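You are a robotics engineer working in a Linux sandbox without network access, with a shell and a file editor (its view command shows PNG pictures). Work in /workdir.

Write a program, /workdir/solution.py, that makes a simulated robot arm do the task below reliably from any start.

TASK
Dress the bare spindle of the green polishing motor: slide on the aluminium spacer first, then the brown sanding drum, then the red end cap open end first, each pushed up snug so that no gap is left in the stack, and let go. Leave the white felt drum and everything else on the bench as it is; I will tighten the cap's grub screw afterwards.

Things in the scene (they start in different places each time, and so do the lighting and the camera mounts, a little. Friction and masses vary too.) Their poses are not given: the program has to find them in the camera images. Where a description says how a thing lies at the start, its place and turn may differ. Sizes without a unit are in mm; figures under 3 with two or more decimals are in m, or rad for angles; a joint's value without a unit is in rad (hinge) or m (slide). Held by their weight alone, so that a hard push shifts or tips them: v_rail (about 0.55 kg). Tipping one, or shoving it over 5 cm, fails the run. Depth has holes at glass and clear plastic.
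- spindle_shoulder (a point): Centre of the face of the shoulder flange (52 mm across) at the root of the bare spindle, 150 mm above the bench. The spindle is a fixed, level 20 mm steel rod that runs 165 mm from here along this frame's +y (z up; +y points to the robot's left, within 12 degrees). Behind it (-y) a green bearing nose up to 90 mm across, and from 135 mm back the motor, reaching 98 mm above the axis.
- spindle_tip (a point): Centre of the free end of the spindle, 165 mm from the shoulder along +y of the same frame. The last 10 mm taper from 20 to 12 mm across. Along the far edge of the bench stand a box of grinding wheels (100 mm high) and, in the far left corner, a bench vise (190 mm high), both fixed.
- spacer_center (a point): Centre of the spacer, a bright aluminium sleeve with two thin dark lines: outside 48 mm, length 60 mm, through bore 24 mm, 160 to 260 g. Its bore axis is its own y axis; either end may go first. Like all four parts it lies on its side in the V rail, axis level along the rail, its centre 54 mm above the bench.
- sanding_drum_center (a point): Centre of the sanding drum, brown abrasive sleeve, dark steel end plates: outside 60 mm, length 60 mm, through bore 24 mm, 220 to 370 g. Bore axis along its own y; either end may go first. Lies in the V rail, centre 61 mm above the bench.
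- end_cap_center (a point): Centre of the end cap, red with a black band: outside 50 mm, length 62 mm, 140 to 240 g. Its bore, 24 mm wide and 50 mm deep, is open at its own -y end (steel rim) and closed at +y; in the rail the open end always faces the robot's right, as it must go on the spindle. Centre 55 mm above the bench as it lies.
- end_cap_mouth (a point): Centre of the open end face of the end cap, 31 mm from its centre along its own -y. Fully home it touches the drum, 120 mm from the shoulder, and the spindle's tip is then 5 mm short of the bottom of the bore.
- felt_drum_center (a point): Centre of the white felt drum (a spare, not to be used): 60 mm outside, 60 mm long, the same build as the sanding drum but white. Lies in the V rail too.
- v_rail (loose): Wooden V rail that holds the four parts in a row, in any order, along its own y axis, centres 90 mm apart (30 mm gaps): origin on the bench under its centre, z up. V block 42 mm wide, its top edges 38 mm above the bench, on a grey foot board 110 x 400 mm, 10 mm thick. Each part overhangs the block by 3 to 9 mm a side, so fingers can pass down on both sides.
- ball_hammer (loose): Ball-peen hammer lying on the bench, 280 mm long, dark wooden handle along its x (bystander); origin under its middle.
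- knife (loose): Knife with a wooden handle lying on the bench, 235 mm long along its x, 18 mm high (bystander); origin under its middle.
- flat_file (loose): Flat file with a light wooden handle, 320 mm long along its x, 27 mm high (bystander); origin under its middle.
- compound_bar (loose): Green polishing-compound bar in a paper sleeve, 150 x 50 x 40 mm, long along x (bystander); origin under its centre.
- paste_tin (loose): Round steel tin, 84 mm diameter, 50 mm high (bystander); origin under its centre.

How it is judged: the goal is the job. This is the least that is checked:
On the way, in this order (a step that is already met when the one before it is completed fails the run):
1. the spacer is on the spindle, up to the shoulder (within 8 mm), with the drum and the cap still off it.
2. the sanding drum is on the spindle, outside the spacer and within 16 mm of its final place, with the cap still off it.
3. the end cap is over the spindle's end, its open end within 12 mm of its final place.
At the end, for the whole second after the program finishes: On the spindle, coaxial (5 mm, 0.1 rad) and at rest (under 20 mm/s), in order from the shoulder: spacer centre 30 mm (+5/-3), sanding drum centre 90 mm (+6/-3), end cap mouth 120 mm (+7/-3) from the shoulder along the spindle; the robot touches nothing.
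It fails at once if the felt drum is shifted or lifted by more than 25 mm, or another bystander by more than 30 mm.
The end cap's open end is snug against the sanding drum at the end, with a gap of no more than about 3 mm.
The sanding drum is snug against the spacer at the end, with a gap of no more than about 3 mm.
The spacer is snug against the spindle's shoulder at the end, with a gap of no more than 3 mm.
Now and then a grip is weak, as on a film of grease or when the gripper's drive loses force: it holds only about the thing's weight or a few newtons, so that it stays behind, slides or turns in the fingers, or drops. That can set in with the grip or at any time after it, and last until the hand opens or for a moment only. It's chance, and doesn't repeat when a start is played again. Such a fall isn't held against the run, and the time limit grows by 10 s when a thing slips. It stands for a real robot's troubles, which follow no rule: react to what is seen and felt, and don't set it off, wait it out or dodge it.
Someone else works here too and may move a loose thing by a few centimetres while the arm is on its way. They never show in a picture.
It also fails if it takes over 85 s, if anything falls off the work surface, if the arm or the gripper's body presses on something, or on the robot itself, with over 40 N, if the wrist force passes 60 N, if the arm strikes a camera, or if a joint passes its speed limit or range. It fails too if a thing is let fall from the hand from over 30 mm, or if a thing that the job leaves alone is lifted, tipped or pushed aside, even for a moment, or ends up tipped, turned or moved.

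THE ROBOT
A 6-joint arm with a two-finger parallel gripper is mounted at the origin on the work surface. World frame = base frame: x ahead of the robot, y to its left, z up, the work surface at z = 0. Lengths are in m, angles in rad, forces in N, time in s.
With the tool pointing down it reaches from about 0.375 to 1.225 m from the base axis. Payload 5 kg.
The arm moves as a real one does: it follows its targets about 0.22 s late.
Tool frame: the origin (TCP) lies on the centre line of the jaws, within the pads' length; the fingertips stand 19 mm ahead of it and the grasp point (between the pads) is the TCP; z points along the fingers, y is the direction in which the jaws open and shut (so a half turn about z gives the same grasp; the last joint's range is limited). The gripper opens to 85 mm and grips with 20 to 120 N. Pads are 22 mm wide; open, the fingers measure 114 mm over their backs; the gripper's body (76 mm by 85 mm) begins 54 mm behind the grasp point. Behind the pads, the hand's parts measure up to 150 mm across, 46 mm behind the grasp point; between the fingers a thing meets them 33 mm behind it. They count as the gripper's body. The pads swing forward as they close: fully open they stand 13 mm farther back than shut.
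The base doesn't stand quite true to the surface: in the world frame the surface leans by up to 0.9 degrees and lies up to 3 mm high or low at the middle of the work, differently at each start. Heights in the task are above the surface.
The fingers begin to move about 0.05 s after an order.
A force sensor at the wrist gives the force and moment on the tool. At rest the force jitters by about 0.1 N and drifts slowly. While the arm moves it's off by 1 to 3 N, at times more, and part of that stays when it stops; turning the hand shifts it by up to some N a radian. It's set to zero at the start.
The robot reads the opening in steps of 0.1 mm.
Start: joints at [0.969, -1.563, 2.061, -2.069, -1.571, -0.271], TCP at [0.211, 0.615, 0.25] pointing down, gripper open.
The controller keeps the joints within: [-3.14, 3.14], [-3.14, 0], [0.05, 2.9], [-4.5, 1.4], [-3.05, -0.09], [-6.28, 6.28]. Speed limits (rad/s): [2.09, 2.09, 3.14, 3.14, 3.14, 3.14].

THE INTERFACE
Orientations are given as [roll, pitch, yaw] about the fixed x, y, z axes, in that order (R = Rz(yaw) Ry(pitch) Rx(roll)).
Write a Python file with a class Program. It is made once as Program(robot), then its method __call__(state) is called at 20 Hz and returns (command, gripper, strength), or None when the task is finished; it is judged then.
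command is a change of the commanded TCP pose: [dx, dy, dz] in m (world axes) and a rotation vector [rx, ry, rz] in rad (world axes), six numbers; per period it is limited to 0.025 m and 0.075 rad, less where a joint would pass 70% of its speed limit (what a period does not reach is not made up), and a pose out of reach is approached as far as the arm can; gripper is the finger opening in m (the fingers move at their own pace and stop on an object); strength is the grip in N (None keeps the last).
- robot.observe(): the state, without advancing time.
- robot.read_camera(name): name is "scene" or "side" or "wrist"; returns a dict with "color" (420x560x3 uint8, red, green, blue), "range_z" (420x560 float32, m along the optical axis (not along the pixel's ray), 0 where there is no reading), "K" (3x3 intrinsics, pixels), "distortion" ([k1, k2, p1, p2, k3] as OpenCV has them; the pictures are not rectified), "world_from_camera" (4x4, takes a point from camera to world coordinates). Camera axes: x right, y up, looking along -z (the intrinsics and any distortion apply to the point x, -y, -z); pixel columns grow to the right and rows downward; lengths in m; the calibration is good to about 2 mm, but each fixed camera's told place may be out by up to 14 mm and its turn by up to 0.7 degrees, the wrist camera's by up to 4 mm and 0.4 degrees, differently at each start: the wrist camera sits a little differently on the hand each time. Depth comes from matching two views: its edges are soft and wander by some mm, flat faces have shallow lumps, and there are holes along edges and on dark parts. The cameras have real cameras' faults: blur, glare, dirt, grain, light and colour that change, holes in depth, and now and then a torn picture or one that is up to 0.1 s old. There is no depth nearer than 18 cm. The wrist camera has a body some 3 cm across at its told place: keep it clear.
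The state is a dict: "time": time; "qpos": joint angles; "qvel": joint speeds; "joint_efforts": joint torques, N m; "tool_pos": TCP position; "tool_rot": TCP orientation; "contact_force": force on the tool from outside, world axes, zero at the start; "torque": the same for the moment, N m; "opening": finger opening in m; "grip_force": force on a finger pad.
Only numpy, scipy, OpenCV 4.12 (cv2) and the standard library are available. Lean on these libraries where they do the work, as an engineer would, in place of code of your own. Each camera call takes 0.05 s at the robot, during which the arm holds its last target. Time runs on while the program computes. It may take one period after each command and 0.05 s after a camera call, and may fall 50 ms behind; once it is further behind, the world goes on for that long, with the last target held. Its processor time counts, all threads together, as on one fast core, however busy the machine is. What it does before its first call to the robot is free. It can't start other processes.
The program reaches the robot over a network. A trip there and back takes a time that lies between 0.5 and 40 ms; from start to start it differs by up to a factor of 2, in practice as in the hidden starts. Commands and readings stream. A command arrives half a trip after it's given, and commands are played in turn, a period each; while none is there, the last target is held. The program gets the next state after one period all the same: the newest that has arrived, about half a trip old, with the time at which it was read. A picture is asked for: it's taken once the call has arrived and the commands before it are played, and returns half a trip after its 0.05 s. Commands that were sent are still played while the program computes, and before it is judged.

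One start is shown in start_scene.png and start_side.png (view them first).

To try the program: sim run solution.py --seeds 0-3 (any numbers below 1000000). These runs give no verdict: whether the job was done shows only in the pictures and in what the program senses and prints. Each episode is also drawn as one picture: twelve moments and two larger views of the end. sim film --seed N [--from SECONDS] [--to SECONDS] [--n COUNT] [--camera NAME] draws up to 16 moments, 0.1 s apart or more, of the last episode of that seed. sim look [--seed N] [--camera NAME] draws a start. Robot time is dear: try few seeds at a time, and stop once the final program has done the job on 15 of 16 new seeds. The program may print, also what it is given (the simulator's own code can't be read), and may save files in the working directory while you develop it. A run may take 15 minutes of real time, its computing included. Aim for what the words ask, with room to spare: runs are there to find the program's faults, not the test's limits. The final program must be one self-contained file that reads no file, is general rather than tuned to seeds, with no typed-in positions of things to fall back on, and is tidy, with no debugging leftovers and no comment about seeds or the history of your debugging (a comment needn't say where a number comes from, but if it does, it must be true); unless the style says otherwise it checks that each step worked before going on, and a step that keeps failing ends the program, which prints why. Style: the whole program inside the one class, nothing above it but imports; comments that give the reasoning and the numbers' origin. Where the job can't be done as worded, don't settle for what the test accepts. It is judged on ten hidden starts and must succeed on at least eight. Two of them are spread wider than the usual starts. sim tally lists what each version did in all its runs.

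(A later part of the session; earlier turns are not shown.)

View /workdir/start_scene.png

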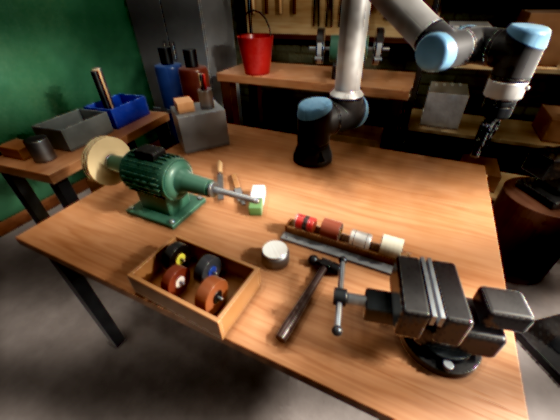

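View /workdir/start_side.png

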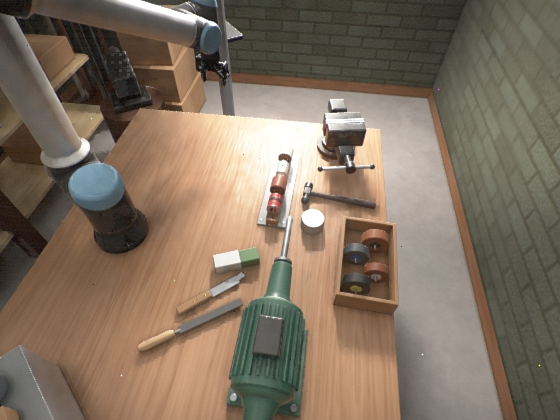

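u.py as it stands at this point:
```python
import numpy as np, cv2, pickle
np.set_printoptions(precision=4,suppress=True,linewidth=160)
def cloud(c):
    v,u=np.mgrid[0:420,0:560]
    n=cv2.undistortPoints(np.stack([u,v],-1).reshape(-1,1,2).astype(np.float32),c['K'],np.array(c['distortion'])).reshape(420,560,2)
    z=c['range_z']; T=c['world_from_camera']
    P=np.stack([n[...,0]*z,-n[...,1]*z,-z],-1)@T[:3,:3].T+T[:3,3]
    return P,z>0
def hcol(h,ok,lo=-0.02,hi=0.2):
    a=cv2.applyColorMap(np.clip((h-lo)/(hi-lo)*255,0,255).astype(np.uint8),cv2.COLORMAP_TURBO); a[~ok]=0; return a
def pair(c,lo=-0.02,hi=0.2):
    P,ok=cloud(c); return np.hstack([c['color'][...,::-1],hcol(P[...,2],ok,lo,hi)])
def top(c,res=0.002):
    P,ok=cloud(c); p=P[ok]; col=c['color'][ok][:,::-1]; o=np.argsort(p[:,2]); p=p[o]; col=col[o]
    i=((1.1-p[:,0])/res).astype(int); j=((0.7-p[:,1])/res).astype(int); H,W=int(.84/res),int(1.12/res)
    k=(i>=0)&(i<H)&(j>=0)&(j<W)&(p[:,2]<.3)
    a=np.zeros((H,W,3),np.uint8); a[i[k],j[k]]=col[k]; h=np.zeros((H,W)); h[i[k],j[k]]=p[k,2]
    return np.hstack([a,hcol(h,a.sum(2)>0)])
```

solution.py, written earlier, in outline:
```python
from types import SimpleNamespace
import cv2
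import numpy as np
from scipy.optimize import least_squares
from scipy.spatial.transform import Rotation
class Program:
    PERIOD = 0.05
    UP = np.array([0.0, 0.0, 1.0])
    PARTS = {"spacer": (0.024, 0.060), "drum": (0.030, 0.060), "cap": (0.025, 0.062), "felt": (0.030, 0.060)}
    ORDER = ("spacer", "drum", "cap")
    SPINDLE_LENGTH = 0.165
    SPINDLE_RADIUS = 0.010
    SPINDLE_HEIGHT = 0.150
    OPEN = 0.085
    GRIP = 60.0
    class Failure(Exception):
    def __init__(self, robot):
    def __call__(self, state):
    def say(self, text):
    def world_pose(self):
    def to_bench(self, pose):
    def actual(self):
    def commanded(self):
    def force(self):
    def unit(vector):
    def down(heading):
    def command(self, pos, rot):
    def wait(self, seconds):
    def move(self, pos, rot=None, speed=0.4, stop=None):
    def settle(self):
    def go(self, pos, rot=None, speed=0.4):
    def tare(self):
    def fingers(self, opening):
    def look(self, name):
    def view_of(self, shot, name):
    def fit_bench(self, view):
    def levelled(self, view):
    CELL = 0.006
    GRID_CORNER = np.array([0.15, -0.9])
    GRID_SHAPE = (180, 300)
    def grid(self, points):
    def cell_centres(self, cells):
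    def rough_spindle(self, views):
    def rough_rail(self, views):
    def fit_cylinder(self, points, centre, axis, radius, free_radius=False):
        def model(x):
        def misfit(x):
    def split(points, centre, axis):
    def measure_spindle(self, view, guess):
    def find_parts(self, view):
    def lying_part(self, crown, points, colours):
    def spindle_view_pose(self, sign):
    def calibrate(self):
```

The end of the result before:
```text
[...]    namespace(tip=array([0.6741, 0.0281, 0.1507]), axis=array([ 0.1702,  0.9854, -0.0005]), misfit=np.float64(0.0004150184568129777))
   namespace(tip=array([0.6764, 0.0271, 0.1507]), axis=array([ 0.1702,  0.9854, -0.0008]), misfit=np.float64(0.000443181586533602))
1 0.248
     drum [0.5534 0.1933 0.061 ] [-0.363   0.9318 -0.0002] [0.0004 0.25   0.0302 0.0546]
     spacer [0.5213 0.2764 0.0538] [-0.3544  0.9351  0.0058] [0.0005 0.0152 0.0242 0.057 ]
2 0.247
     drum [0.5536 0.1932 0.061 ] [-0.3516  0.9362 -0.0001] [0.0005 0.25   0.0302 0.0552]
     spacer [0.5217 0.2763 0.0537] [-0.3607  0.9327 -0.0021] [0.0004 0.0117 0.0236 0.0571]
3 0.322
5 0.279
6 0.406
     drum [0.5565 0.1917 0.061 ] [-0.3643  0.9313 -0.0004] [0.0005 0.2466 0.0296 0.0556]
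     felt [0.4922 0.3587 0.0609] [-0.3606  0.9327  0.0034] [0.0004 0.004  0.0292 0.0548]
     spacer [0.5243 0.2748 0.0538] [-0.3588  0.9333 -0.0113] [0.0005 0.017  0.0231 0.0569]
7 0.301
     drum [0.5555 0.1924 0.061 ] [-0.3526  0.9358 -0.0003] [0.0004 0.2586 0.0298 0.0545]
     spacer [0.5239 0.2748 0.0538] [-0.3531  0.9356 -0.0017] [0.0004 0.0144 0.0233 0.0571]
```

```bash
cd /workdir; cat solution.py dev_tail.py > dev.py; sim run dev.py --seeds 1-2
```

```text
seed 1: ran (52.83 s, 0.07 s of it while the program computed)
  peaks (forces smoothed over 0.04 s; joint_speed as a share of its limit): {'wrist_N': 29.5, 'joint_speed': 0.41}
  printed:
      0.0 s  namespace(tip=array([0.597, 0.058, 0.15 ]), axis=array([-0.1722,  0.9851,  0.    ])) namespace(centre=array([0.573, 0.297, 0.06 ]), axis=array([-0.,  1.,  0.]), score=np.float32(0.84935063))
      2.7 s  namespace(name='drum', centre=array([0.5664, 0.3488, 0.0606]), axis=array([-0.0044,  1.    , -0.0054]), misfit=np.float64(0.0005914258762092107), redness=np.float64(0.23214285714285715), free=np.float64(0.02905136223178399), length=np.float64(0.05342570743033599))
      2.7 s  namespace(name='felt', centre=array([0.5663, 0.258 , 0.0607]), axis=array([-0.0221,  0.9997, -0.0045]), misfit=np.float64(0.0006278417067129283), redness=np.float64(0.007575757575757576), free=np.float64(0.02972386988871559), length=np.float64(0.05314887280329724))
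      2.7 s  namespace(name='cap', centre=array([0.5653, 0.4364, 0.0546]), axis=array([0.0192, 0.9997, 0.0166]), misfit=np.float64(0.0006662138497023195), redness=np.float64(0.3043280871670702), free=np.float64(0.024789229662056458), length=np.float64(0.05668839552554033))
      2.7 s  namespace(name='spacer', centre=array([0.568 , 0.1665, 0.0534]), axis=array([-0.0069,  1.    ,  0.0036]), misfit=np.float64(0.0006255673560186074), redness=np.float64(-0.02727272727272727), free=np.float64(0.024399957568922635), length=np.float64(0.054584295996628465))
     10.0 s  calib [ 0.0017 -0.003  -0.0009] [ 0.003   0.0016 -0.    ] [namespace(tip=array([0.5904, 0.0675, 0.1501]), axis=array([-0.1743,  0.9847, -0.0008]), misfit=np.float64(0.00041283577736586034)), namespace(tip=array([0.5844, 0.0643, 0.1501]), axis=array([-0.1754,  0.9845, -0.0005]), misfit=np.float64(0.0004327859940837916))] namespace(tip=array([0.5874, 0.0659, 0.1501]), axis=array([-0.1748,  0.9846, -0.    ]))
     11.8 s  namespace(name='spacer', centre=array([0.5714, 0.1677, 0.0536]), axis=array([-0.0112,  0.9999, -0.0025]), misfit=np.float64(0.0004123969579800865), redness=np.float64(-0.0234375), free=np.float64(0.023110589632872255), length=np.float64(0.057323376732909666))
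     14.3 s  held 0.046799999999999994 61.483511383412406 [-0.7149  0.9455  6.35  ]
     16.5 s  entry
     22.6 s  seat False [-0.0006  0.0011 -0.0008] [-3.5076 28.2764  4.7848]
     26.9 s  namespace(name='drum', centre=array([0.5692, 0.3502, 0.0607]), axis=array([-0.0188,  0.9998,  0.001 ]), misfit=np.float64(0.0004016748267391037), redness=np.float64(0.25757575757575757), free=np.float64(0.02981370583414351), length=np.float64(0.055432702756213204))
     29.2 s  held 0.05876 64.36866842173913 [-1.2947  1.089   7.3049]
     32.0 s  entry
     37.2 s  seat False [-0.0006  0.0011 -0.0007] [-3.9606 28.802   5.8705]
     41.5 s  namespace(name='cap', centre=array([0.5684, 0.4391, 0.0548]), axis=array([-0.012 ,  0.9999, -0.0045]), misfit=np.float64(0.00043513874643271583), redness=np.float64(0.39436619718309857), free=np.float64(0.02393690030792325), length=np.float64(0.05882282715157779))
     44.0 s  held 0.048776 62.62108891736716 [-0.1427  1.4049  4.8771]
     47.3 s  entry
     49.1 s  seat False [-0.0052  0.0326  0.0009] [-7.87   -1.7639 19.5719]
    d/r_217432805.pkl
seed 2: ran (26.92 s, 0.07 s of it while the program computed)
  peaks (forces smoothed over 0.04 s; joint_speed as a share of its limit): {'wrist_N': 29.74, 'joint_speed': 0.44}
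  printed:
      0.0 s  namespace(tip=array([0.645, 0.01 , 0.15 ]), axis=array([0.0693, 0.9976, 0.    ])) namespace(centre=array([0.507, 0.333, 0.06 ]), axis=array([-0.5  ,  0.866,  0.   ]), score=np.float32(0.78911567))
      2.7 s  namespace(name='felt', centre=array([0.4814, 0.3641, 0.0601]), axis=array([-0.4816,  0.8764, -0.0011]), misfit=np.float64(0.0006289552226109874), redness=np.float64(0.1367372421281216), free=np.float64(0.028854981475591096), length=np.float64(0.052689028626666655))
      2.7 s  namespace(name='cap', centre=array([0.5244, 0.2814, 0.0544]), axis=array([-0.4634,  0.8861, -0.0085]), misfit=np.float64(0.000636908792276401), redness=np.float64(0.29307187065807755), free=np.float64(0.02536663852075017), length=np.float64(0.056058076461100156))
      2.7 s  namespace(name='spacer', centre=array([0.5656, 0.2034, 0.053 ]), axis=array([-0.4373,  0.8993,  0.0029]), misfit=np.float64(0.0006460809614549715), redness=np.float64(0.010256410256410256), free=np.float64(0.023286803740684942), length=np.float64(0.05490658544029417))
     10.5 s  calib [-0.      0.0015  0.0004] [ 0.0004  0.0024 -0.    ] [namespace(tip=array([0.6388, 0.0044, 0.1492]), axis=array([ 0.0778,  0.997 , -0.0007]), misfit=np.float64(0.0004372902279031303)), namespace(tip=array([ 0.638 , -0.0005,  0.1494]), axis=array([0.076 , 0.9971, 0.0007]), misfit=np.float64(0.0004351238628014934))] namespace(tip=array([0.6384, 0.002 , 0.1493]), axis=array([0.0769, 0.997 , 0.    ]))
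     12.4 s  namespace(name='spacer', centre=array([0.5646, 0.2052, 0.0527]), axis=array([-0.4676,  0.8839,  0.0002]), misfit=np.float64(0.0004120288894847654), redness=np.float64(0.007211538461538462), free=np.float64(0.023207925268063243), length=np.float64(0.056553597827894514))
     14.9 s  held 0.046799999999999994 61.62822251790203 [-1.6176  0.935   6.4283]
     17.5 s  entry
     23.6 s  seat False [-0.0002  0.0012 -0.0005] [ 3.2374 29.2159  6.0273]
    Traceback (most recent call last):
      File "/workdir/dev.py", line 400, in __call__
        out = s.hook(st, Base.__call__(s, st))
                         ~~~~~~~~~~~~~^^^^^^^
      File "/workdir/dev.py", line 39, in __call__
        return next(self.steps, None)
      File "/workdir/dev.py", line 351, in job
        part = parts[name]
               ~~~~~^^^^^^
    KeyError: 'drum'
    
    d/r_217302812.pkl
seed 1 drawn, picture: /workdir/pics/film_7_1.png
seed 2 drawn, picture: /workdir/pics/film_7_2.png
2 run
```

```bash
cd /workdir; cat > sh.py <<'E'
from u import *
import sys
d=pickle.load(open(sys.argv[1],'rb')); sh=d['shots']
idx=eval(sys.argv[2]) if len(sys.argv)>2 else range(2,len(sh))
im=[]
for i in idx:
    if i>=len(sh): break
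    a=sh[i][2]['color'][...,::-1].copy(); cv2.putText(a,'%d t=%.1f'%(i,sh[i][1]['time']),(5,20),0,.6,(0,255,255),2); im.append(a)
while len(im)%4: im.append(im[0]*0)
cv2.imwrite('m.png',np.vstack([np.hstack(im[i:i+4]) for i in range(0,len(im),4)]))
E
cat > lg.py <<'E'
from u import *
import sys
from scipy.spatial.transform import Rotation as Ro
d=pickle.load(open(sys.argv[1],'rb')); a,b=map(float,sys.argv[2:4]); k=int(sys.argv[4]) if len(sys.argv)>4 else 1
sp=d['sp']; B=Ro.from_rotvec(d['br']).inv(); M=np.array([np.cross(sp.axis,[0,0,1]),sp.axis,[0,0,1]])
np.set_printoptions(precision=2,suppress=True,formatter={'float':'{:7.2f}'.format})
for st,t,o in [x for x in d['log'] if a<=x[0]['time']<=b][::k]:
    f=lambda p:M@(B.apply(p-d['bo'])-sp.tip)*1e3
    print('%.2f'%st['time'],f(t),f(st['tool_pos']),M@B.apply(st['contact_force']),M@B.apply(st['torque']),'%.1f %.0f'%(st['opening']*1e3,st['grip_force']))
E
python3 sh.py d/r_217432805.pkl "[2,3,4,5,6,7,8,9,10,11,13,14,16,19,20,22]"; python3 lg.py d/r_217432805.pkl 12.8 22 3;python3 lg.py d/r_217432805.pkl 21.5 23.5; python3 lg.py d/r_217432805.pkl 47.3 49.5
```

View /workdir/m.png

View /workdir/pics/film_7_1.png

```text
12.82 [   2.07  103.09  -64.99] [   2.22  103.06  -37.95] [   1.74    0.91    0.42] [   0.00   -0.04   -0.02] 85.0 0
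12.97 [   2.07  103.09  -79.99] [   2.21  103.05  -52.16] [   1.57    1.28    1.04] [   0.01   -0.02   -0.01] 85.0 0
13.12 [   2.07  103.09  -89.99] [   2.23  103.06  -66.94] [   1.49    2.18    0.76] [   0.01   -0.03    0.00] 85.0 0
13.27 [   2.07  103.09  -92.49] [   2.14  103.06  -80.42] [   2.44    1.83   -0.23] [  -0.00   -0.05   -0.02] 85.0 0
13.42 [   2.07  103.09  -92.49] [   1.98  103.09  -88.84] [   1.02    0.60   -0.61] [   0.01   -0.02   -0.02] 85.0 0
13.57 [   2.07  103.09  -92.49] [   2.01  103.10  -91.65] [   1.39    0.84    0.24] [   0.01   -0.04   -0.02] 85.0 0
13.72 [   2.07  103.09  -92.49] [   2.06  103.08  -92.31] [   0.98    0.85   -0.12] [   0.00   -0.03   -0.02] 85.0 0
13.93 [   2.07  103.09  -92.49] [   2.08  103.07  -92.47] [   1.42    1.14    0.02] [  -0.01   -0.04   -0.02] 81.5 0
14.08 [   2.07  103.09  -92.49] [   2.05  103.10  -92.50] [   1.45    1.13    0.13] [  -0.01   -0.02   -0.02] 61.0 0
14.23 [   2.07  103.09  -92.49] [   2.29  103.06  -92.22] [  -0.28    1.21    6.91] [   0.06    0.48    0.04] 46.8 61
14.45 [   2.07  103.09  -87.68] [   2.30  103.04  -92.22] [  -0.87    1.33    6.54] [   0.08    0.56    0.05] 46.8 61
14.60 [   2.07  103.09  -68.40] [   1.92  103.09  -91.52] [   1.67    1.27   -3.38] [   0.01   -0.00   -0.01] 46.8 62
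14.75 [   2.07  103.09  -39.48] [   1.71  103.14  -82.85] [   1.89    0.66   -4.07] [  -0.00   -0.05   -0.01] 46.8 62
14.90 [   2.07  103.09  -12.18] [   1.99  103.09  -62.35] [   1.54   -0.27   -2.68] [   0.00   -0.03   -0.02] 46.8 62
15.05 [   2.07  103.09    2.28] [   2.33  103.04  -35.80] [   1.54    1.17   -1.84] [  -0.00   -0.03   -0.02] 46.8 62
15.20 [   1.86   96.98    3.90] [   2.43  103.04  -12.68] [   0.72    0.15   -2.94] [  -0.01   -0.03   -0.02] 46.8 62
15.35 [   1.04   72.54    3.94] [   2.21  101.68   -0.64] [   1.82    1.27   -1.62] [   0.15   -0.04   -0.01] 46.8 62
15.50 [   0.21   48.11    3.99] [   1.64   90.44    2.74] [   1.83    2.44   -2.45] [   0.17   -0.02   -0.00] 46.8 62
15.65 [  -0.00   42.00    4.00] [   1.01   67.95    3.57] [   0.63    1.34   -2.78] [  -0.08   -0.03   -0.03] 46.8 62
15.80 [  -0.00   42.00    4.00] [   0.30   50.39    3.75] [   1.93    0.49   -3.48] [  -0.15   -0.04   -0.02] 46.8 62
15.95 [  -0.00   42.00    4.00] [  -0.03   44.06    3.79] [   1.81    0.98   -2.19] [  -0.05   -0.03   -0.02] 46.8 62
16.10 [  -0.00   42.00    4.00] [  -0.14   42.49    3.81] [   1.58    1.31   -2.33] [   0.01   -0.04   -0.02] 46.8 62
16.25 [  -0.00   42.00    4.00] [  -0.17   42.15    3.80] [   1.68    1.53   -2.45] [  -0.00   -0.05   -0.01] 46.8 62
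16.48 [  -0.00   41.84    4.00] [  -0.15   42.05    3.83] [   1.64    1.56   -2.32] [   0.01   -0.04   -0.02] 46.8 62
16.62 [  -0.00   40.39    4.00] [  -0.18   42.04    3.80] [   1.73    1.61   -2.35] [   0.00   -0.04   -0.03] 46.8 62
16.77 [  -0.00   37.65    4.00] [  -0.18   41.46    3.79] [   1.78    1.53   -2.35] [   0.02   -0.02   -0.01] 46.8 62
16.93 [  -0.00   34.74    4.00] [  -0.18   39.78    3.79] [   2.05    1.58   -2.22] [   0.01   -0.05   -0.00] 46.8 62
17.07 [  -0.00   31.84    4.00] [  -0.18   37.23    3.81] [   1.64    1.43   -2.78] [  -0.01   -0.04   -0.01] 46.8 62
17.23 [  -0.00   28.94    4.00] [  -0.14   34.39    3.81] [   1.76    1.81   -3.08] [   0.01   -0.04   -0.01] 46.8 62
17.38 [  -0.00   26.03    4.00] [  -0.18   31.54    3.82] [   1.59    1.26   -3.05] [   0.00   -0.03   -0.02] 46.8 62
17.52 [  -0.00   23.13    4.00] [  -0.17   28.63    3.82] [   2.18    1.58   -2.24] [  -0.00   -0.05   -0.02] 46.8 62
17.68 [   0.00   20.23    4.00] [  -0.16   25.73    3.81] [   1.44    1.55   -2.36] [   0.01   -0.04   -0.02] 46.8 62
17.82 [   0.00   17.32    4.00] [  -0.12   22.82    3.84] [   1.94    1.85   -2.47] [   0.01   -0.05   -0.03] 46.8 62
17.98 [   0.00   14.42    4.00] [  -0.15   19.91    3.83] [   1.74    1.66   -2.21] [   0.01   -0.04   -0.02] 46.8 62
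18.12 [   0.00   12.48    4.00] [  -0.14   17.01    3.84] [   1.91    1.55   -2.19] [   0.00   -0.04   -0.02] 46.8 62
18.27 [  -0.00   11.51    4.00] [  -0.16   14.41    3.81] [   2.20    1.49   -2.24] [  -0.01   -0.03   -0.02] 46.8 62
18.43 [  -0.00    7.07    4.00] [  -0.16   12.69    3.82] [   1.69    1.72   -2.09] [   0.01   -0.02    0.00] 46.8 62
18.57 [  -0.00   -1.31    4.00] [  -0.18   10.47    3.82] [   1.41    1.91   -2.33] [   0.04   -0.04   -0.03] 46.8 62
18.73 [  -0.00  -10.18    4.00] [  -0.15    5.17    3.83] [   1.79    1.02   -1.98] [   0.03   -0.04   -0.02] 46.8 62
18.88 [  -0.00  -19.05    4.00] [  -0.14   -2.67    3.79] [   1.51    1.61   -1.60] [   0.03   -0.03   -0.02] 46.8 62
19.02 [  -0.00  -27.93    4.00] [  -0.11  -11.31    3.83] [   1.57    1.81   -2.00] [  -0.01   -0.04   -0.02] 46.8 62
19.18 [   0.00  -36.80    4.00] [  -0.13  -20.13    3.82] [   0.72    1.09   -2.41] [   0.01   -0.03   -0.02] 46.8 62
19.32 [   0.00  -45.67    4.00] [  -0.11  -28.96    3.82] [   1.83    0.84   -2.28] [   0.01   -0.03   -0.02] 46.8 62
19.48 [   0.00  -54.54    4.00] [  -0.14  -37.84    3.79] [   1.47    1.39   -2.52] [   0.01   -0.04   -0.03] 46.8 62
19.62 [  -0.00  -63.41    4.00] [  -0.13  -46.70    3.79] [   1.26    1.56   -2.18] [   0.01   -0.03   -0.04] 46.8 62
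19.77 [  -0.00  -72.29    4.00] [  -0.11  -55.59    3.82] [   2.48    0.19   -2.52] [   0.00   -0.03   -0.03] 46.8 62
19.93 [   0.00  -81.16    4.00] [  -0.11  -64.44    3.80] [   1.66    1.30   -2.96] [  -0.00   -0.03   -0.02] 46.8 62
20.07 [  -0.00  -90.03    4.00] [  -0.13  -73.29    3.79] [   0.81    1.86   -2.11] [  -0.01   -0.02   -0.03] 46.8 62
20.23 [  -0.00  -98.90    4.00] [  -0.11  -82.19    3.80] [   2.22    2.80   -1.78] [  -0.01   -0.05   -0.03] 46.8 62
20.38 [   0.00 -107.78    4.00] [  -0.12  -91.04    3.80] [   1.91    1.09   -2.11] [   0.00   -0.03   -0.03] 46.8 62
20.52 [  -0.00 -116.65    4.00] [  -0.11  -99.93    3.82] [   1.98    2.03   -2.25] [   0.01   -0.04   -0.04] 46.8 62
20.68 [   0.00 -124.04    4.00] [  -0.10 -108.81    3.83] [   1.48    1.57   -2.04] [  -0.00   -0.03   -0.02] 46.8 62
20.82 [  -0.00 -127.00    4.00] [  -0.10 -117.35    3.81] [   1.47    1.19   -1.97] [  -0.03   -0.02   -0.02] 46.8 62
20.98 [  -0.00 -127.39    4.00] [  -0.11 -123.50    3.83] [   1.81    1.28   -2.38] [  -0.04   -0.04   -0.04] 46.8 62
21.12 [  -0.00 -128.37    4.00] [  -0.13 -126.15    3.81] [   1.83    1.71   -2.25] [  -0.01   -0.02   -0.02] 46.8 62
21.27 [  -0.00 -129.54    4.00] [  -0.15 -127.32    3.79] [   1.99    1.81   -2.43] [   0.00   -0.03   -0.03] 46.8 62
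21.43 [  -0.00 -130.71    4.00] [  -0.15 -128.44    3.81] [   1.94    1.54   -2.20] [   0.00   -0.03   -0.02] 46.8 62
21.57 [  -0.00 -131.88    4.00] [  -0.14 -129.60    3.81] [   1.42    1.54   -2.31] [  -0.00   -0.05   -0.02] 46.8 62
21.73 [  -0.00 -133.05    4.00] [  -0.14 -130.78    3.82] [   1.56    1.15   -1.73] [   0.00   -0.05   -0.02] 46.8 62
21.88 [  -0.00 -134.22    4.00] [  -0.14 -131.92    3.80] [   1.80    1.37   -2.23] [   0.00   -0.04   -0.02] 46.8 62
21.52 [  -0.00 -131.49    4.00] [  -0.15 -129.19    3.79] [   1.61    1.71   -2.35] [   0.01   -0.03   -0.02] 46.8 62
21.57 [  -0.00 -131.88    4.00] [  -0.14 -129.60    3.81] [   1.42    1.54   -2.31] [  -0.00   -0.05   -0.02] 46.8 62
21.62 [  -0.00 -132.27    4.00] [  -0.15 -129.99    3.79] [   1.66    1.37   -2.59] [   0.00   -0.04   -0.02] 46.8 62
21.68 [  -0.00 -132.66    4.00] [  -0.14 -130.36    3.79] [   1.84    1.71   -2.33] [   0.00   -0.04   -0.01] 46.8 62
21.73 [  -0.00 -133.05    4.00] [  -0.14 -130.78    3.82] [   1.56    1.15   -1.73] [   0.00   -0.05   -0.02] 46.8 62
21.77 [  -0.00 -133.44    4.00] [  -0.15 -131.15    3.81] [   1.92    1.45   -2.37] [   0.00   -0.03   -0.02] 46.8 62
21.82 [  -0.00 -133.83    4.00] [  -0.13 -131.53    3.81] [   1.91    1.69   -1.92] [   0.01   -0.04   -0.03] 46.8 62
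21.88 [  -0.00 -134.22    4.00] [  -0.14 -131.92    3.80] [   1.80    1.37   -2.23] [   0.00   -0.04   -0.02] 46.8 62
21.93 [  -0.00 -134.61    4.00] [  -0.15 -132.29    3.81] [   1.64    1.39   -2.56] [   0.00   -0.04   -0.02] 46.8 62
21.98 [  -0.00 -135.00    4.00] [  -0.14 -132.72    3.80] [   1.55    1.47   -2.51] [  -0.02   -0.05   -0.01] 46.8 62
22.02 [  -0.00 -135.39    4.00] [  -0.14 -133.10    3.80] [   1.52    1.64   -2.30] [  -0.01   -0.02   -0.02] 46.8 62
22.07 [  -0.00 -135.78    4.00] [  -0.15 -133.40    3.77] [   2.26    7.81   -1.07] [   1.69   -0.12   -0.12] 46.8 62
22.12 [  -0.00 -135.78    4.00] [  -0.18 -133.47    3.67] [   2.44   12.57   -0.63] [   2.94   -0.19   -0.17] 46.8 62
22.18 [  -0.00 -135.78    4.00] [  -0.21 -133.55    3.57] [   2.73   17.34    0.21] [   4.22   -0.27   -0.22] 46.8 62
22.23 [  -0.00 -135.78    4.00] [  -0.27 -133.64    3.47] [   3.23   21.52    1.24] [   5.46   -0.33   -0.27] 46.8 62
22.27 [  -0.00 -135.78    4.00] [  -0.31 -133.70    3.37] [   3.43   24.73    1.90] [   6.32   -0.38   -0.30] 46.8 62
22.32 [  -0.00 -135.78    4.00] [  -0.33 -133.72    3.30] [   3.27   27.20    1.68] [   6.89   -0.43   -0.32] 46.8 62
22.38 [  -0.00 -135.78    4.00] [  -0.37 -133.75    3.24] [   3.19   28.03    2.30] [   7.22   -0.46   -0.34] 46.8 62
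22.43 [  -0.00 -135.78    4.00] [  -0.36 -133.78    3.22] [   3.47   29.04    2.10] [   7.42   -0.46   -0.34] 46.8 62
22.48 [  -0.00 -135.78    4.00] [  -0.37 -133.75    3.20] [   3.54   29.69    2.40] [   7.53   -0.44   -0.36] 46.8 62
22.52 [  -0.00 -135.78    4.00] [  -0.39 -133.78    3.18] [   3.22   29.63    2.51] [   7.62   -0.46   -0.37] 46.8 62
22.57 [  -0.00 -135.78    4.00] [  -0.38 -133.78    3.18] [   3.37   30.27    2.51] [   7.65   -0.46   -0.36] 46.8 62
22.62 [  -0.00 -135.78    4.00] [  -0.38 -133.78    3.17] [   3.20   29.95    2.54] [   7.68   -0.45   -0.36] 46.8 62
22.74 [  -0.00 -135.78    4.00] [  -0.39 -133.78    3.17] [   3.32   30.02    2.55] [   7.74   -0.46   -0.38] 46.8 62
22.79 [  -0.00 -135.78    4.00] [  -0.50 -134.15    3.15] [   1.15   -0.11   -0.07] [  -0.26    0.03   -0.03] 50.3 0
22.84 [  -0.00 -135.78    4.00] [  -0.14 -135.29    3.74] [   1.95    1.61    0.68] [  -0.05   -0.05   -0.02] 57.5 0
22.89 [  -0.00 -135.78    4.00] [  -0.03 -135.62    3.95] [   2.26    1.80    0.05] [   0.00   -0.05   -0.03] 64.7 0
22.94 [  -0.00 -135.78    4.00] [  -0.00 -135.72    4.00] [   2.01    1.87    0.07] [  -0.00   -0.04   -0.01] 71.7 0
22.99 [  -0.00 -135.78    4.00] [   0.00 -135.75    3.99] [   1.94    1.68    0.06] [   0.00   -0.03   -0.02] 78.4 0
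23.04 [  -0.00 -135.78    4.00] [   0.01 -135.78    4.00] [   1.78    1.73    0.09] [   0.02   -0.02   -0.04] 84.2 0
23.09 [  -0.00 -135.78    4.00] [   0.02 -135.78    4.01] [   1.75    1.69   -0.04] [  -0.01   -0.03   -0.03] 85.0 0
23.14 [  -0.00 -135.78    4.00] [  -0.00 -135.77    3.99] [   1.85    1.86    0.22] [   0.02   -0.05   -0.02] 85.0 0
23.19 [  -0.00 -135.78    7.33] [   0.01 -135.80    4.04] [   1.81    1.71    0.04] [  -0.00   -0.03   -0.02] 85.0 0
23.24 [  -0.00 -135.78   14.00] [   0.00 -135.79    4.02] [   1.79    1.62    0.14] [   0.01   -0.03   -0.02] 85.0 0
23.29 [  -0.00 -135.78   24.00] [   0.01 -135.77    4.01] [   1.98    1.62   -0.02] [   0.01   -0.03   -0.01] 85.0 0
23.34 [  -0.00 -135.78   37.33] [  -0.08 -135.74    4.45] [   1.14    1.65   -0.63] [   0.00   -0.04   -0.03] 85.0 0
23.39 [  -0.00 -135.78   54.00] [  -0.16 -135.67    6.05] [   1.39    1.55   -1.06] [   0.01   -0.05   -0.02] 85.0 0
23.44 [  -0.00 -135.78   70.67] [  -0.22 -135.66    9.59] [   1.54    1.47   -1.95] [  -0.00   -0.03   -0.03] 85.0 0
23.49 [  -0.00 -135.78   84.00] [  -0.25 -135.64   15.47] [   1.81   -0.47   -3.21] [   0.01   -0.04   -0.04] 85.0 0
47.33 [  -0.00   42.52    4.00] [  -0.13   43.04    3.85] [   1.80    1.53   -1.23] [   0.00   -0.04   -0.03] 48.5 68
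47.38 [   0.00   42.03    4.00] [  -0.10   43.03    3.88] [   1.79    1.55   -1.47] [   0.01   -0.04   -0.02] 48.5 68
47.43 [  -0.00   41.39    4.00] [  -0.11   43.01    3.87] [   1.86    1.52   -1.38] [   0.01   -0.04   -0.03] 48.5 68
47.48 [  -0.00   40.58    4.00] [  -0.10   42.93    3.89] [   1.78    1.54   -1.66] [   0.03   -0.04   -0.02] 48.5 68
47.53 [  -0.00   39.61    4.00] [  -0.12   42.76    3.87] [   2.03    1.80   -1.17] [   0.03   -0.03   -0.02] 48.5 68
47.58 [  -0.00   38.65    4.00] [  -0.10   42.47    3.89] [   1.68    1.26   -1.67] [   0.03   -0.04   -0.03] 48.5 68
47.63 [  -0.00   37.68    4.00] [  -0.13   42.04    3.85] [   1.62    1.47   -1.47] [   0.01   -0.02   -0.03] 48.5 68
47.68 [  -0.00   36.71    4.00] [  -0.11   41.45    3.87] [   1.72    1.71   -1.42] [   0.03   -0.04   -0.02] 48.5 68
47.73 [  -0.00   35.74    4.00] [  -0.11   40.78    3.87] [   1.62    2.10   -1.37] [   0.02   -0.04   -0.03] 48.5 68
47.78 [  -0.00   34.77    4.00] [  -0.12   39.97    3.86] [   1.55    2.12   -1.07] [   0.01   -0.04   -0.03] 48.5 68
47.83 [  -0.00   33.81    4.00] [  -0.13   39.10    3.86] [   1.79    1.73   -1.00] [   0.01   -0.01   -0.03] 48.5 68
47.88 [  -0.00   32.84    4.00] [  -0.11   38.20    3.87] [   1.64    1.52   -1.26] [   0.01   -0.04   -0.02] 48.5 68
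47.93 [  -0.00   31.87    4.00] [  -0.10   37.26    3.86] [   1.98    1.28   -1.49] [   0.01   -0.03   -0.02] 48.5 68
47.98 [  -0.00   30.90    4.00] [  -0.11   36.34    3.87] [   1.96    1.38   -1.06] [   0.00   -0.03   -0.03] 48.5 68
48.03 [   0.00   29.94    4.00] [  -0.09   35.38    3.86] [   1.81    1.35   -0.89] [  -0.00   -0.05   -0.03] 48.5 68
48.08 [  -0.00   28.97    4.00] [  -0.11   34.42    3.85] [   2.22    0.95   -1.22] [   0.02   -0.04   -0.01] 48.5 68
48.13 [  -0.00   28.00    4.00] [  -0.12   33.48    3.88] [   1.87    1.20   -1.54] [   0.02   -0.04   -0.02] 48.5 68
48.18 [  -0.00   27.03    4.00] [  -0.10   32.51    3.90] [   2.38    1.46   -1.69] [   0.01   -0.03   -0.02] 48.5 68
48.23 [  -0.00   26.06    4.00] [  -0.10   31.53    3.87] [   2.11    1.64   -1.33] [   0.01   -0.04   -0.04] 48.5 68
48.28 [  -0.00   25.10    4.00] [  -0.10   30.57    3.87] [   2.02    1.23   -1.59] [   0.01   -0.04   -0.02] 48.5 68
48.33 [  -0.00   24.13    4.00] [  -0.11   29.61    3.87] [   1.59    1.34   -1.38] [   0.03   -0.05   -0.02] 48.5 68
48.38 [  -0.00   23.16    4.00] [  -0.10   28.65    3.88] [   1.52    2.03   -1.58] [   0.00   -0.05   -0.01] 48.5 68
48.43 [   0.00   22.19    4.00] [  -0.10   27.66    3.88] [   1.31    1.61   -1.45] [   0.02   -0.03   -0.02] 48.5 68
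48.48 [  -0.00   21.23    4.00] [  -0.07   26.71    3.91] [   1.33    2.79    0.36] [   0.30   -0.01   -0.05] 48.5 68
48.53 [  -0.00   20.26    4.00] [  -0.02   25.77    3.97] [   1.26    4.42    3.09] [   0.71    0.17   -0.04] 48.5 69
48.58 [  -0.00   19.29    4.00] [   0.06   24.88    4.06] [   0.23    6.47    5.83] [   1.20    0.46   -0.09] 48.5 69
48.63 [  -0.00   19.29    4.00] [   0.14   23.95    4.20] [  -2.00    9.17    8.84] [   1.73    0.80   -0.12] 48.5 69
48.68 [  -0.00   19.29    4.00] [   0.17   23.09    4.28] [  -2.69   11.46   11.61] [   2.29    1.19   -0.19] 48.5 70
48.73 [  -0.00   19.29    4.00] [   0.25   22.25    4.41] [  -2.63   17.26   13.39] [   3.76    1.17   -0.20] 48.5 70
48.78 [  -0.00   19.29    4.00] [   0.22   21.77    4.35] [  -1.41   24.53   12.89] [   5.75    0.94   -0.18] 48.5 70
48.83 [  -0.00   19.29    4.00] [   0.19   21.21    4.37] [  -9.02   -0.02   18.95] [  -0.78    2.79   -0.31] 48.5 70
48.88 [  -0.00   19.29    4.00] [   0.39   19.84    4.74] [  -6.45   -2.48   17.72] [  -1.59    2.27   -0.25] 48.5 70
48.93 [  -0.00   19.29    4.00] [   0.51   19.31    4.90] [  -6.52   -1.60   17.85] [  -1.45    2.32   -0.24] 48.5 70
48.98 [  -0.00   19.29    4.00] [   0.54   19.09    4.94] [  -6.39   -0.09   18.00] [  -1.01    2.26   -0.25] 48.5 70
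49.03 [  -0.00   19.29    4.00] [   0.53   19.04    4.92] [  -6.68    0.70   18.26] [  -0.80    2.23   -0.26] 48.5 70
49.08 [  -0.00   19.29    4.00] [   0.55   18.98    4.95] [  -6.40    0.95   18.49] [  -0.67    2.20   -0.25] 48.5 70
49.13 [  -0.00   19.29    4.00] [   0.53   18.97    4.93] [  -6.25    1.16   18.18] [  -0.59    2.20   -0.25] 48.5 70
49.25 [  -0.00   19.29    4.00] [   0.54   18.95    4.96] [  -6.33    1.48   18.40] [  -0.53    2.19   -0.25] 48.5 70
49.30 [  -0.00   19.29    4.00] [   0.44   19.08    4.76] [   2.17    0.95    0.44] [  -0.01   -0.06   -0.02] 52.0 0
49.35 [  -0.00   19.29    4.00] [   0.14   19.24    4.29] [   1.62    1.53   -0.05] [   0.00   -0.02   -0.03] 59.2 0
49.40 [  -0.00   19.29    4.00] [   0.00   19.29    4.06] [   1.98    1.43   -0.04] [   0.00   -0.04   -0.01] 66.4 0
49.45 [  -0.00   19.29    4.00] [  -0.01   19.28    4.02] [   1.79    1.31    0.17] [  -0.00   -0.03   -0.01] 73.3 0
49.50 [  -0.00   19.29    4.00] [   0.02   19.28    4.02] [   1.88    1.39    0.13] [  -0.01   -0.05   -0.02] 80.0 0
```

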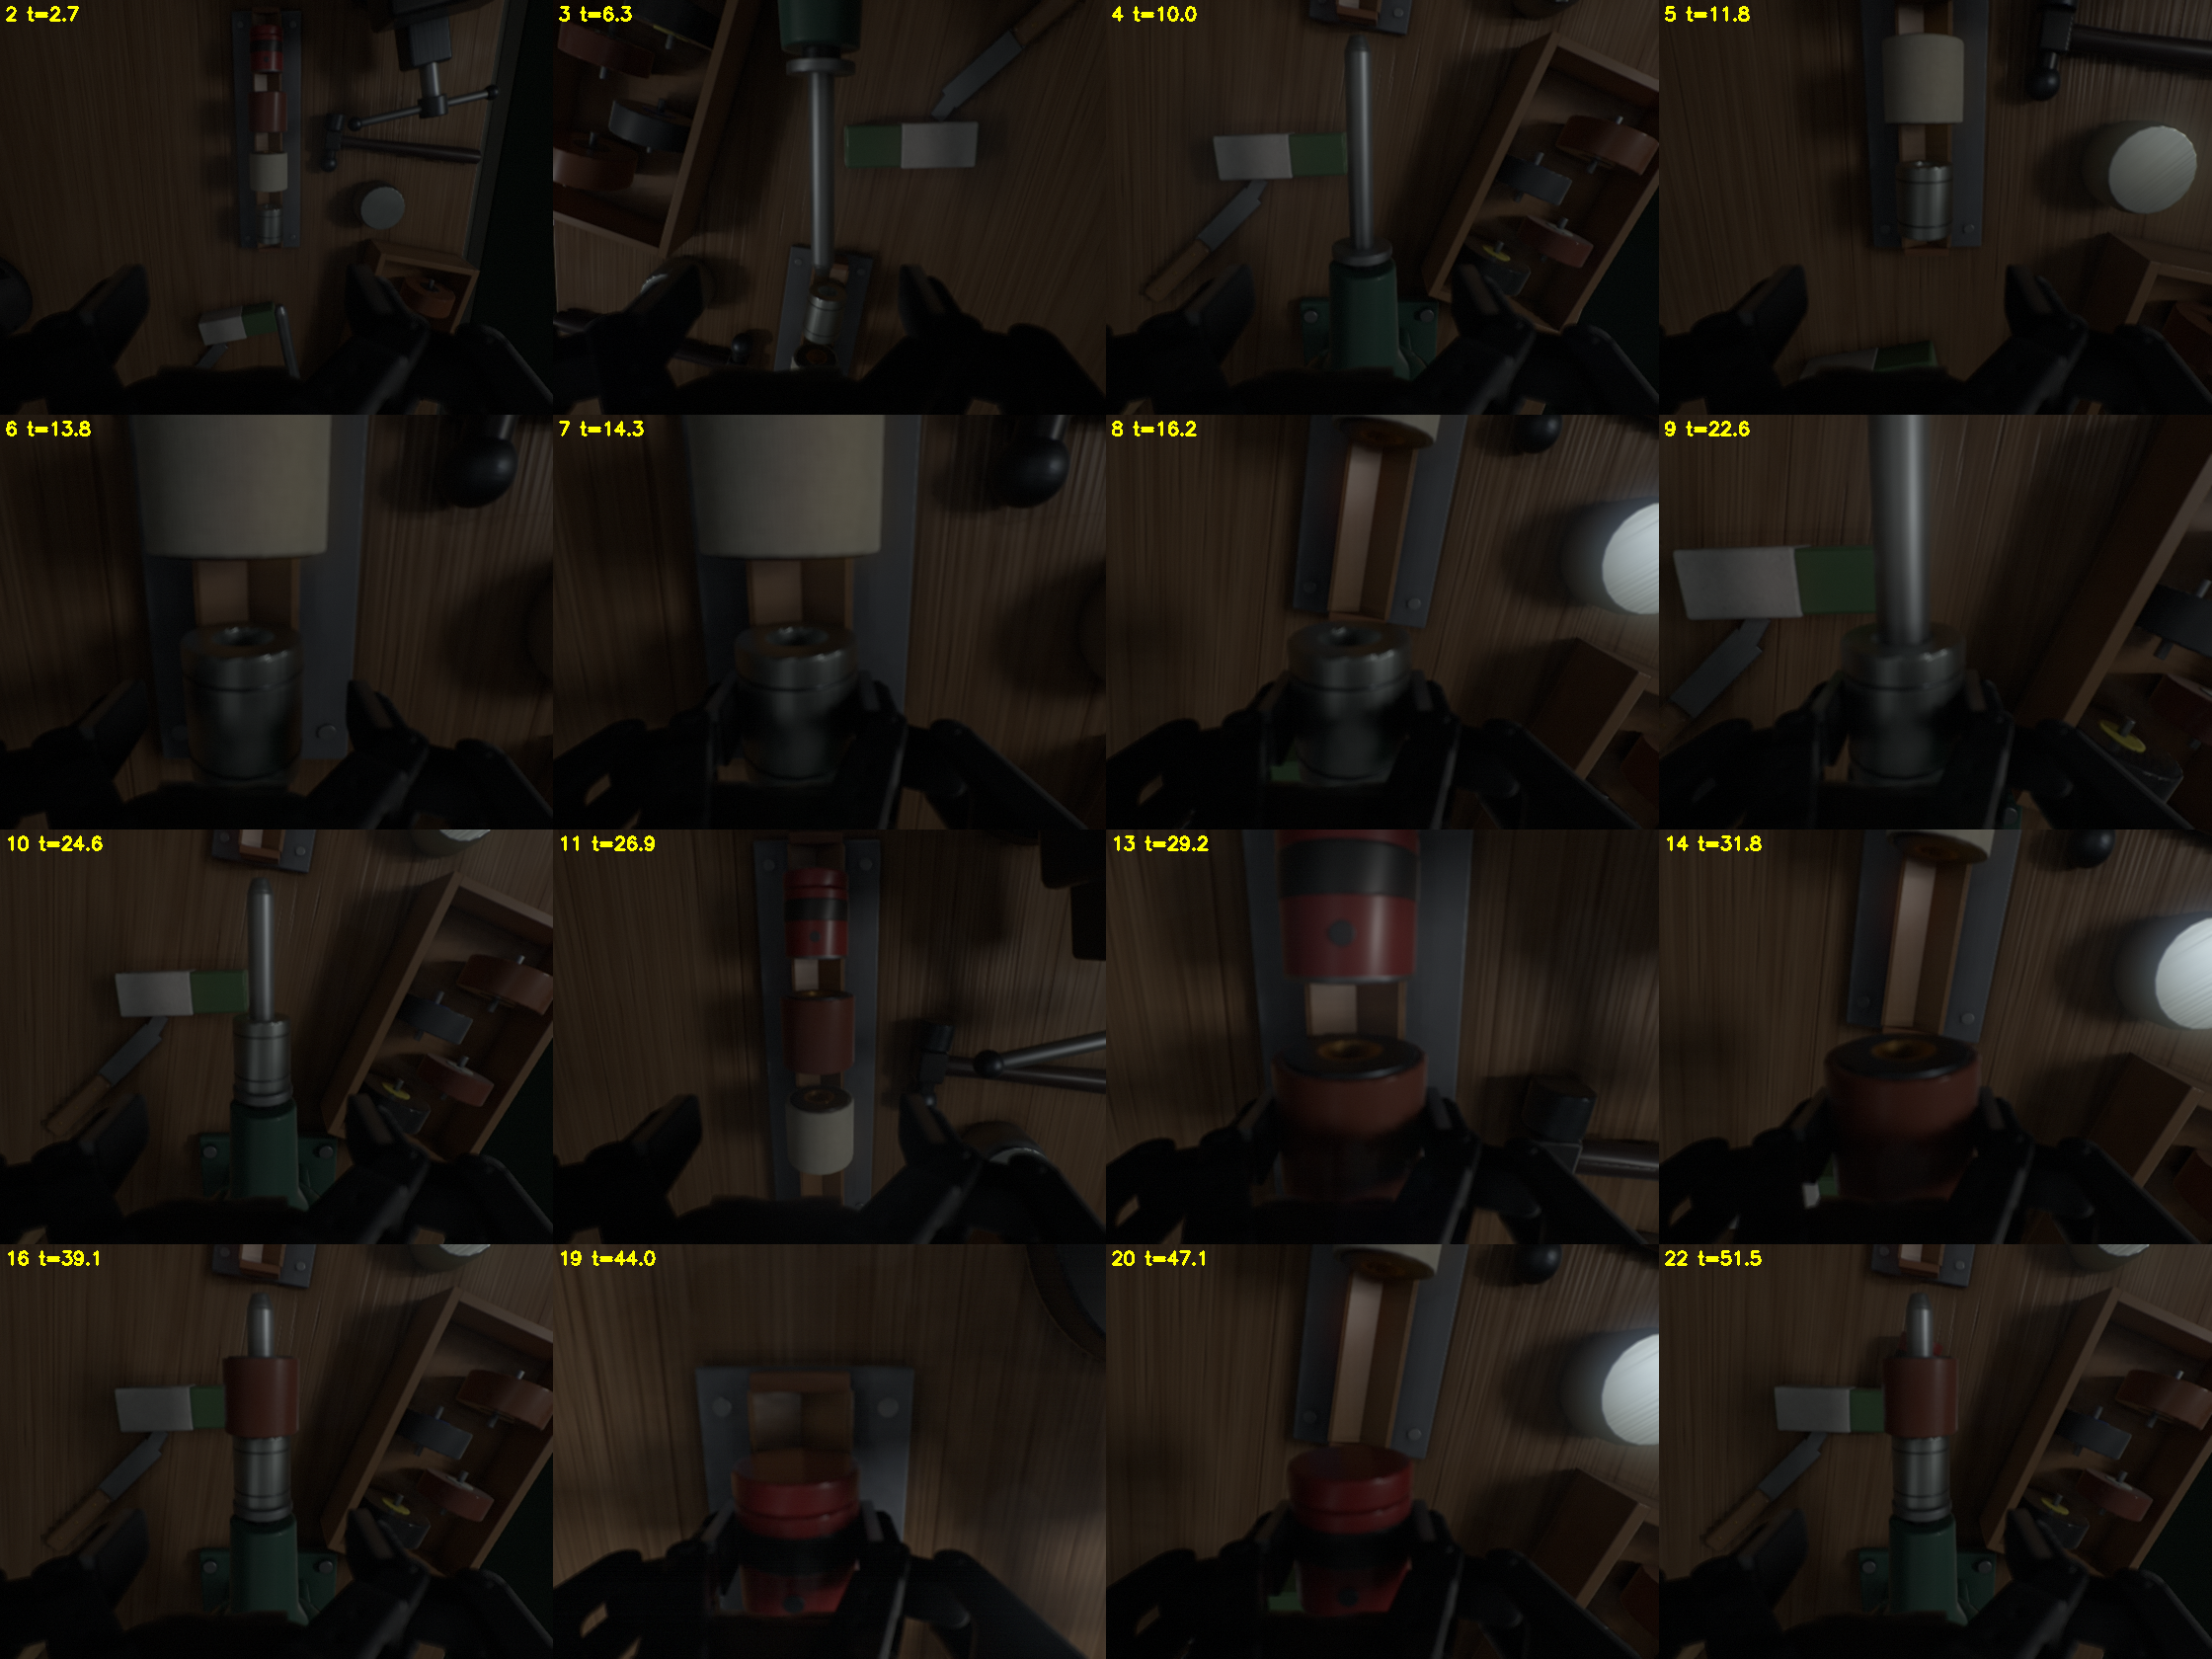

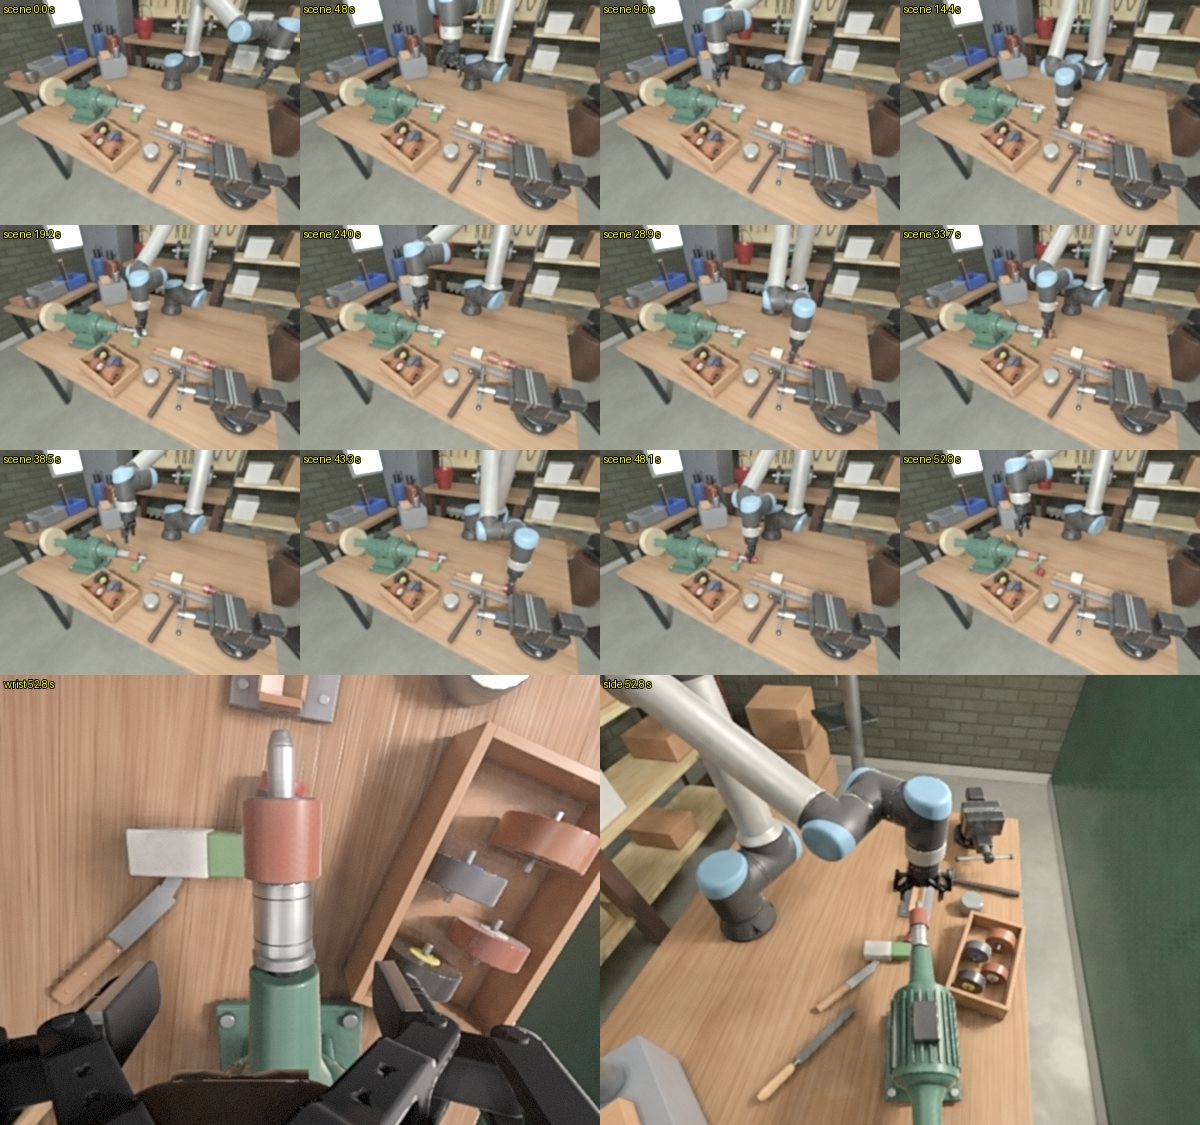

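```bash
cd /workdir; python3 lg.py d/r_217432805.pkl 43.9 47.2 2 | cut -c1-6,33-140; cat > a4.py <<'E'
from u import *
from solution import Program
from scipy.spatial.transform import Rotation as Ro
def load(f):
    d=pickle.load(open(f,'rb')); p=Program(None); p.camera_fix=d['fix']; p.bench_rot=Ro.from_rotvec(d['br']); p.bench_origin=d['bo']; p.spindle=d['sp']
    return d,p,lambda i:p.view_of(d['shots'][i][2],d['shots'][i][0])
if __name__=='__main__':
  for f,ii in (('d/r_217432805.pkl',(2,17)),('d/r_217302812.pkl',(2,5))):
    d,p,V=load(f)
    for i in ii:
        v=V(i)
        for q in p.find_parts(v):
            if q.name=='cap':
                a,r=p.split(v.points,q.centre,q.axis); k=(abs(r-.025)<.002)&(v.points[...,2]>q.centre[2]+.012)
                c=v.colour.astype(float); red=(c[...,0]-c[...,1])/(c[...,0]+c[...,1]+1)
                print(i,[(s,round(np.mean(red[k&(abs(a-s/1e3)<.002)]),2).item()) for s in range(-28,30,4)])
  d,p,V=load('d/r_217432805.pkl')
  for i,r0 in ((10,.024),(16,.03)):
    v=V(i); a,r=p.split(v.points,p.spindle.tip,p.spindle.axis); k=(abs(r-r0)<.002)&(v.points[...,2]>.15+.45*r0)&(a>-.16)
    print(np.percentile(a[k],[97,99,99.7]))
E
python3 a4.py
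```

```text
43.94 [  46.71  370.86  -91.02] [   0.28    1.27    5.14] [   0.09    0.28   -0.05] 48.8 63
44.04 [  46.75  370.85  -90.97] [   0.11    1.41    4.88] [   0.07    0.27   -0.04] 48.8 63
44.21 [  46.74  370.89  -90.98] [   1.07    1.68    3.49] [   0.14    0.05   -0.06] 48.8 62
44.31 [  46.41  370.74  -90.30] [   1.20    1.22   -2.03] [  -0.01   -0.02   -0.01] 49.7 15
44.41 [  46.29  370.69  -85.87] [   1.24    0.94   -2.73] [   0.01   -0.01   -0.01] 48.5 68
44.51 [  46.24  370.66  -76.24] [   1.94    1.93   -2.02] [   0.00   -0.03   -0.01] 48.5 68
44.61 [  46.43  370.70  -61.51] [   1.18    1.30   -1.10] [  -0.00   -0.04   -0.02] 48.5 68
44.71 [  46.64  370.77  -44.16] [   0.41    1.23   -3.19] [   0.01   -0.03   -0.02] 48.5 68
44.81 [  46.77  370.84  -26.71] [   3.68    0.23   -0.75] [  -0.00   -0.02    0.01] 48.5 68
44.91 [  46.84  370.87  -12.35] [   1.83    0.58   -0.97] [   0.01   -0.02   -0.00] 48.5 68
45.01 [  46.74  370.55   -3.11] [   2.02    1.17   -1.90] [   0.09   -0.04   -0.02] 48.5 68
45.11 [  46.14  367.25    1.19] [   1.17    2.35   -1.08] [   0.16   -0.03   -0.01] 48.5 68
45.21 [  44.75  358.14    2.79] [   0.83    2.44   -1.39] [   0.19   -0.04   -0.02] 48.5 68
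45.31 [  42.61  342.10    3.46] [   2.52    2.24   -2.73] [   0.12   -0.05   -0.01] 48.5 68
45.41 [  39.83  321.29    3.76] [   0.92    1.75   -0.22] [   0.06   -0.06   -0.01] 48.5 68
45.51 [  36.66  298.30    3.84] [   0.31    0.97   -1.09] [   0.02   -0.03   -0.03] 48.5 68
45.61 [  33.38  274.49    3.91] [   2.62   -0.81   -0.13] [   0.00   -0.04   -0.01] 48.5 68
45.71 [  29.99  250.40    3.91] [   1.58    0.85   -2.42] [   0.02   -0.03   -0.03] 48.5 68
45.81 [  26.57  226.19    3.95] [   0.59    0.66   -1.82] [   0.02   -0.02   -0.02] 48.5 68
45.91 [  23.13  201.96    3.95] [   1.17    0.78   -2.15] [   0.00   -0.03   -0.02] 48.5 68
46.01 [  19.70  177.69    3.95] [   2.58   -0.36   -1.83] [   0.01   -0.05   -0.01] 48.5 68
46.11 [  16.26  153.43    3.93] [   3.36    2.94   -2.20] [   0.00   -0.01   -0.01] 48.5 68
46.21 [  12.82  129.18    3.92] [   1.82    1.96   -1.43] [   0.01   -0.04   -0.03] 48.5 68
46.31 [   9.41  104.93    3.95] [   0.73    1.34   -2.41] [  -0.03   -0.04   -0.02] 48.5 68
46.41 [   6.08   82.06    3.93] [   0.26    3.72   -3.36] [  -0.12   -0.02   -0.02] 48.5 68
46.51 [   3.33   63.75    3.93] [   0.51    1.41   -0.13] [  -0.17   -0.01   -0.01] 48.5 68
46.61 [   1.47   52.06    3.89] [   0.72    0.71   -0.78] [  -0.15   -0.02   -0.01] 48.5 68
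46.71 [   0.55   46.54    3.89] [   2.12    0.67   -2.46] [  -0.07   -0.04   -0.03] 48.5 68
46.81 [   0.14   44.34    3.88] [   1.95    1.21   -1.68] [  -0.03   -0.03   -0.03] 48.5 68
46.91 [  -0.01   43.51    3.87] [   1.58    1.50   -1.58] [  -0.01   -0.03   -0.02] 48.5 68
47.01 [  -0.08   43.20    3.87] [   1.66    1.52   -1.29] [  -0.01   -0.03   -0.02] 48.5 68
47.18 [  -0.10   43.05    3.88] [   1.83    1.28   -1.44] [   0.01   -0.03   -0.03] 48.5 68
2 [(-28, 0.22), (-24, 0.4), (-20, 0.38), (-16, 0.34), (-12, 0.35), (-8, 0.38), (-4, 0.33), (0, 0.06), (4, 0.04), (8, 0.06), (12, 0.32), (16, 0.43), (20, 0.53), (24, 0.46), (28, 0.46)]
17 [(-28, 0.35), (-24, 0.43), (-20, 0.43), (-16, 0.35), (-12, 0.41), (-8, 0.44), (-4, 0.25), (0, 0.01), (4, 0.0), (8, 0.04), (12, 0.39), (16, 0.46), (20, 0.48), (24, 0.41), (28, 0.42)]
2 [(-28, 0.34), (-24, 0.36), (-20, 0.33), (-16, 0.3), (-12, 0.33), (-8, 0.32), (-4, 0.1), (0, -0.02), (4, -0.02), (8, 0.07), (12, 0.29), (16, 0.29), (20, 0.3), (24, 0.3), (28, 0.29)]
5 [(-28, 0.25), (-24, 0.39), (-20, 0.39), (-16, 0.33), (-12, 0.35), (-8, 0.38), (-4, 0.26), (0, 0.0), (4, 0.0), (8, -0.01), (12, 0.25), (16, 0.35), (20, 0.34), (24, 0.35), (28, 0.34)]
[-0.1066 -0.1056 -0.105 ]
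[-0.0478 -0.0465 -0.0465]
```

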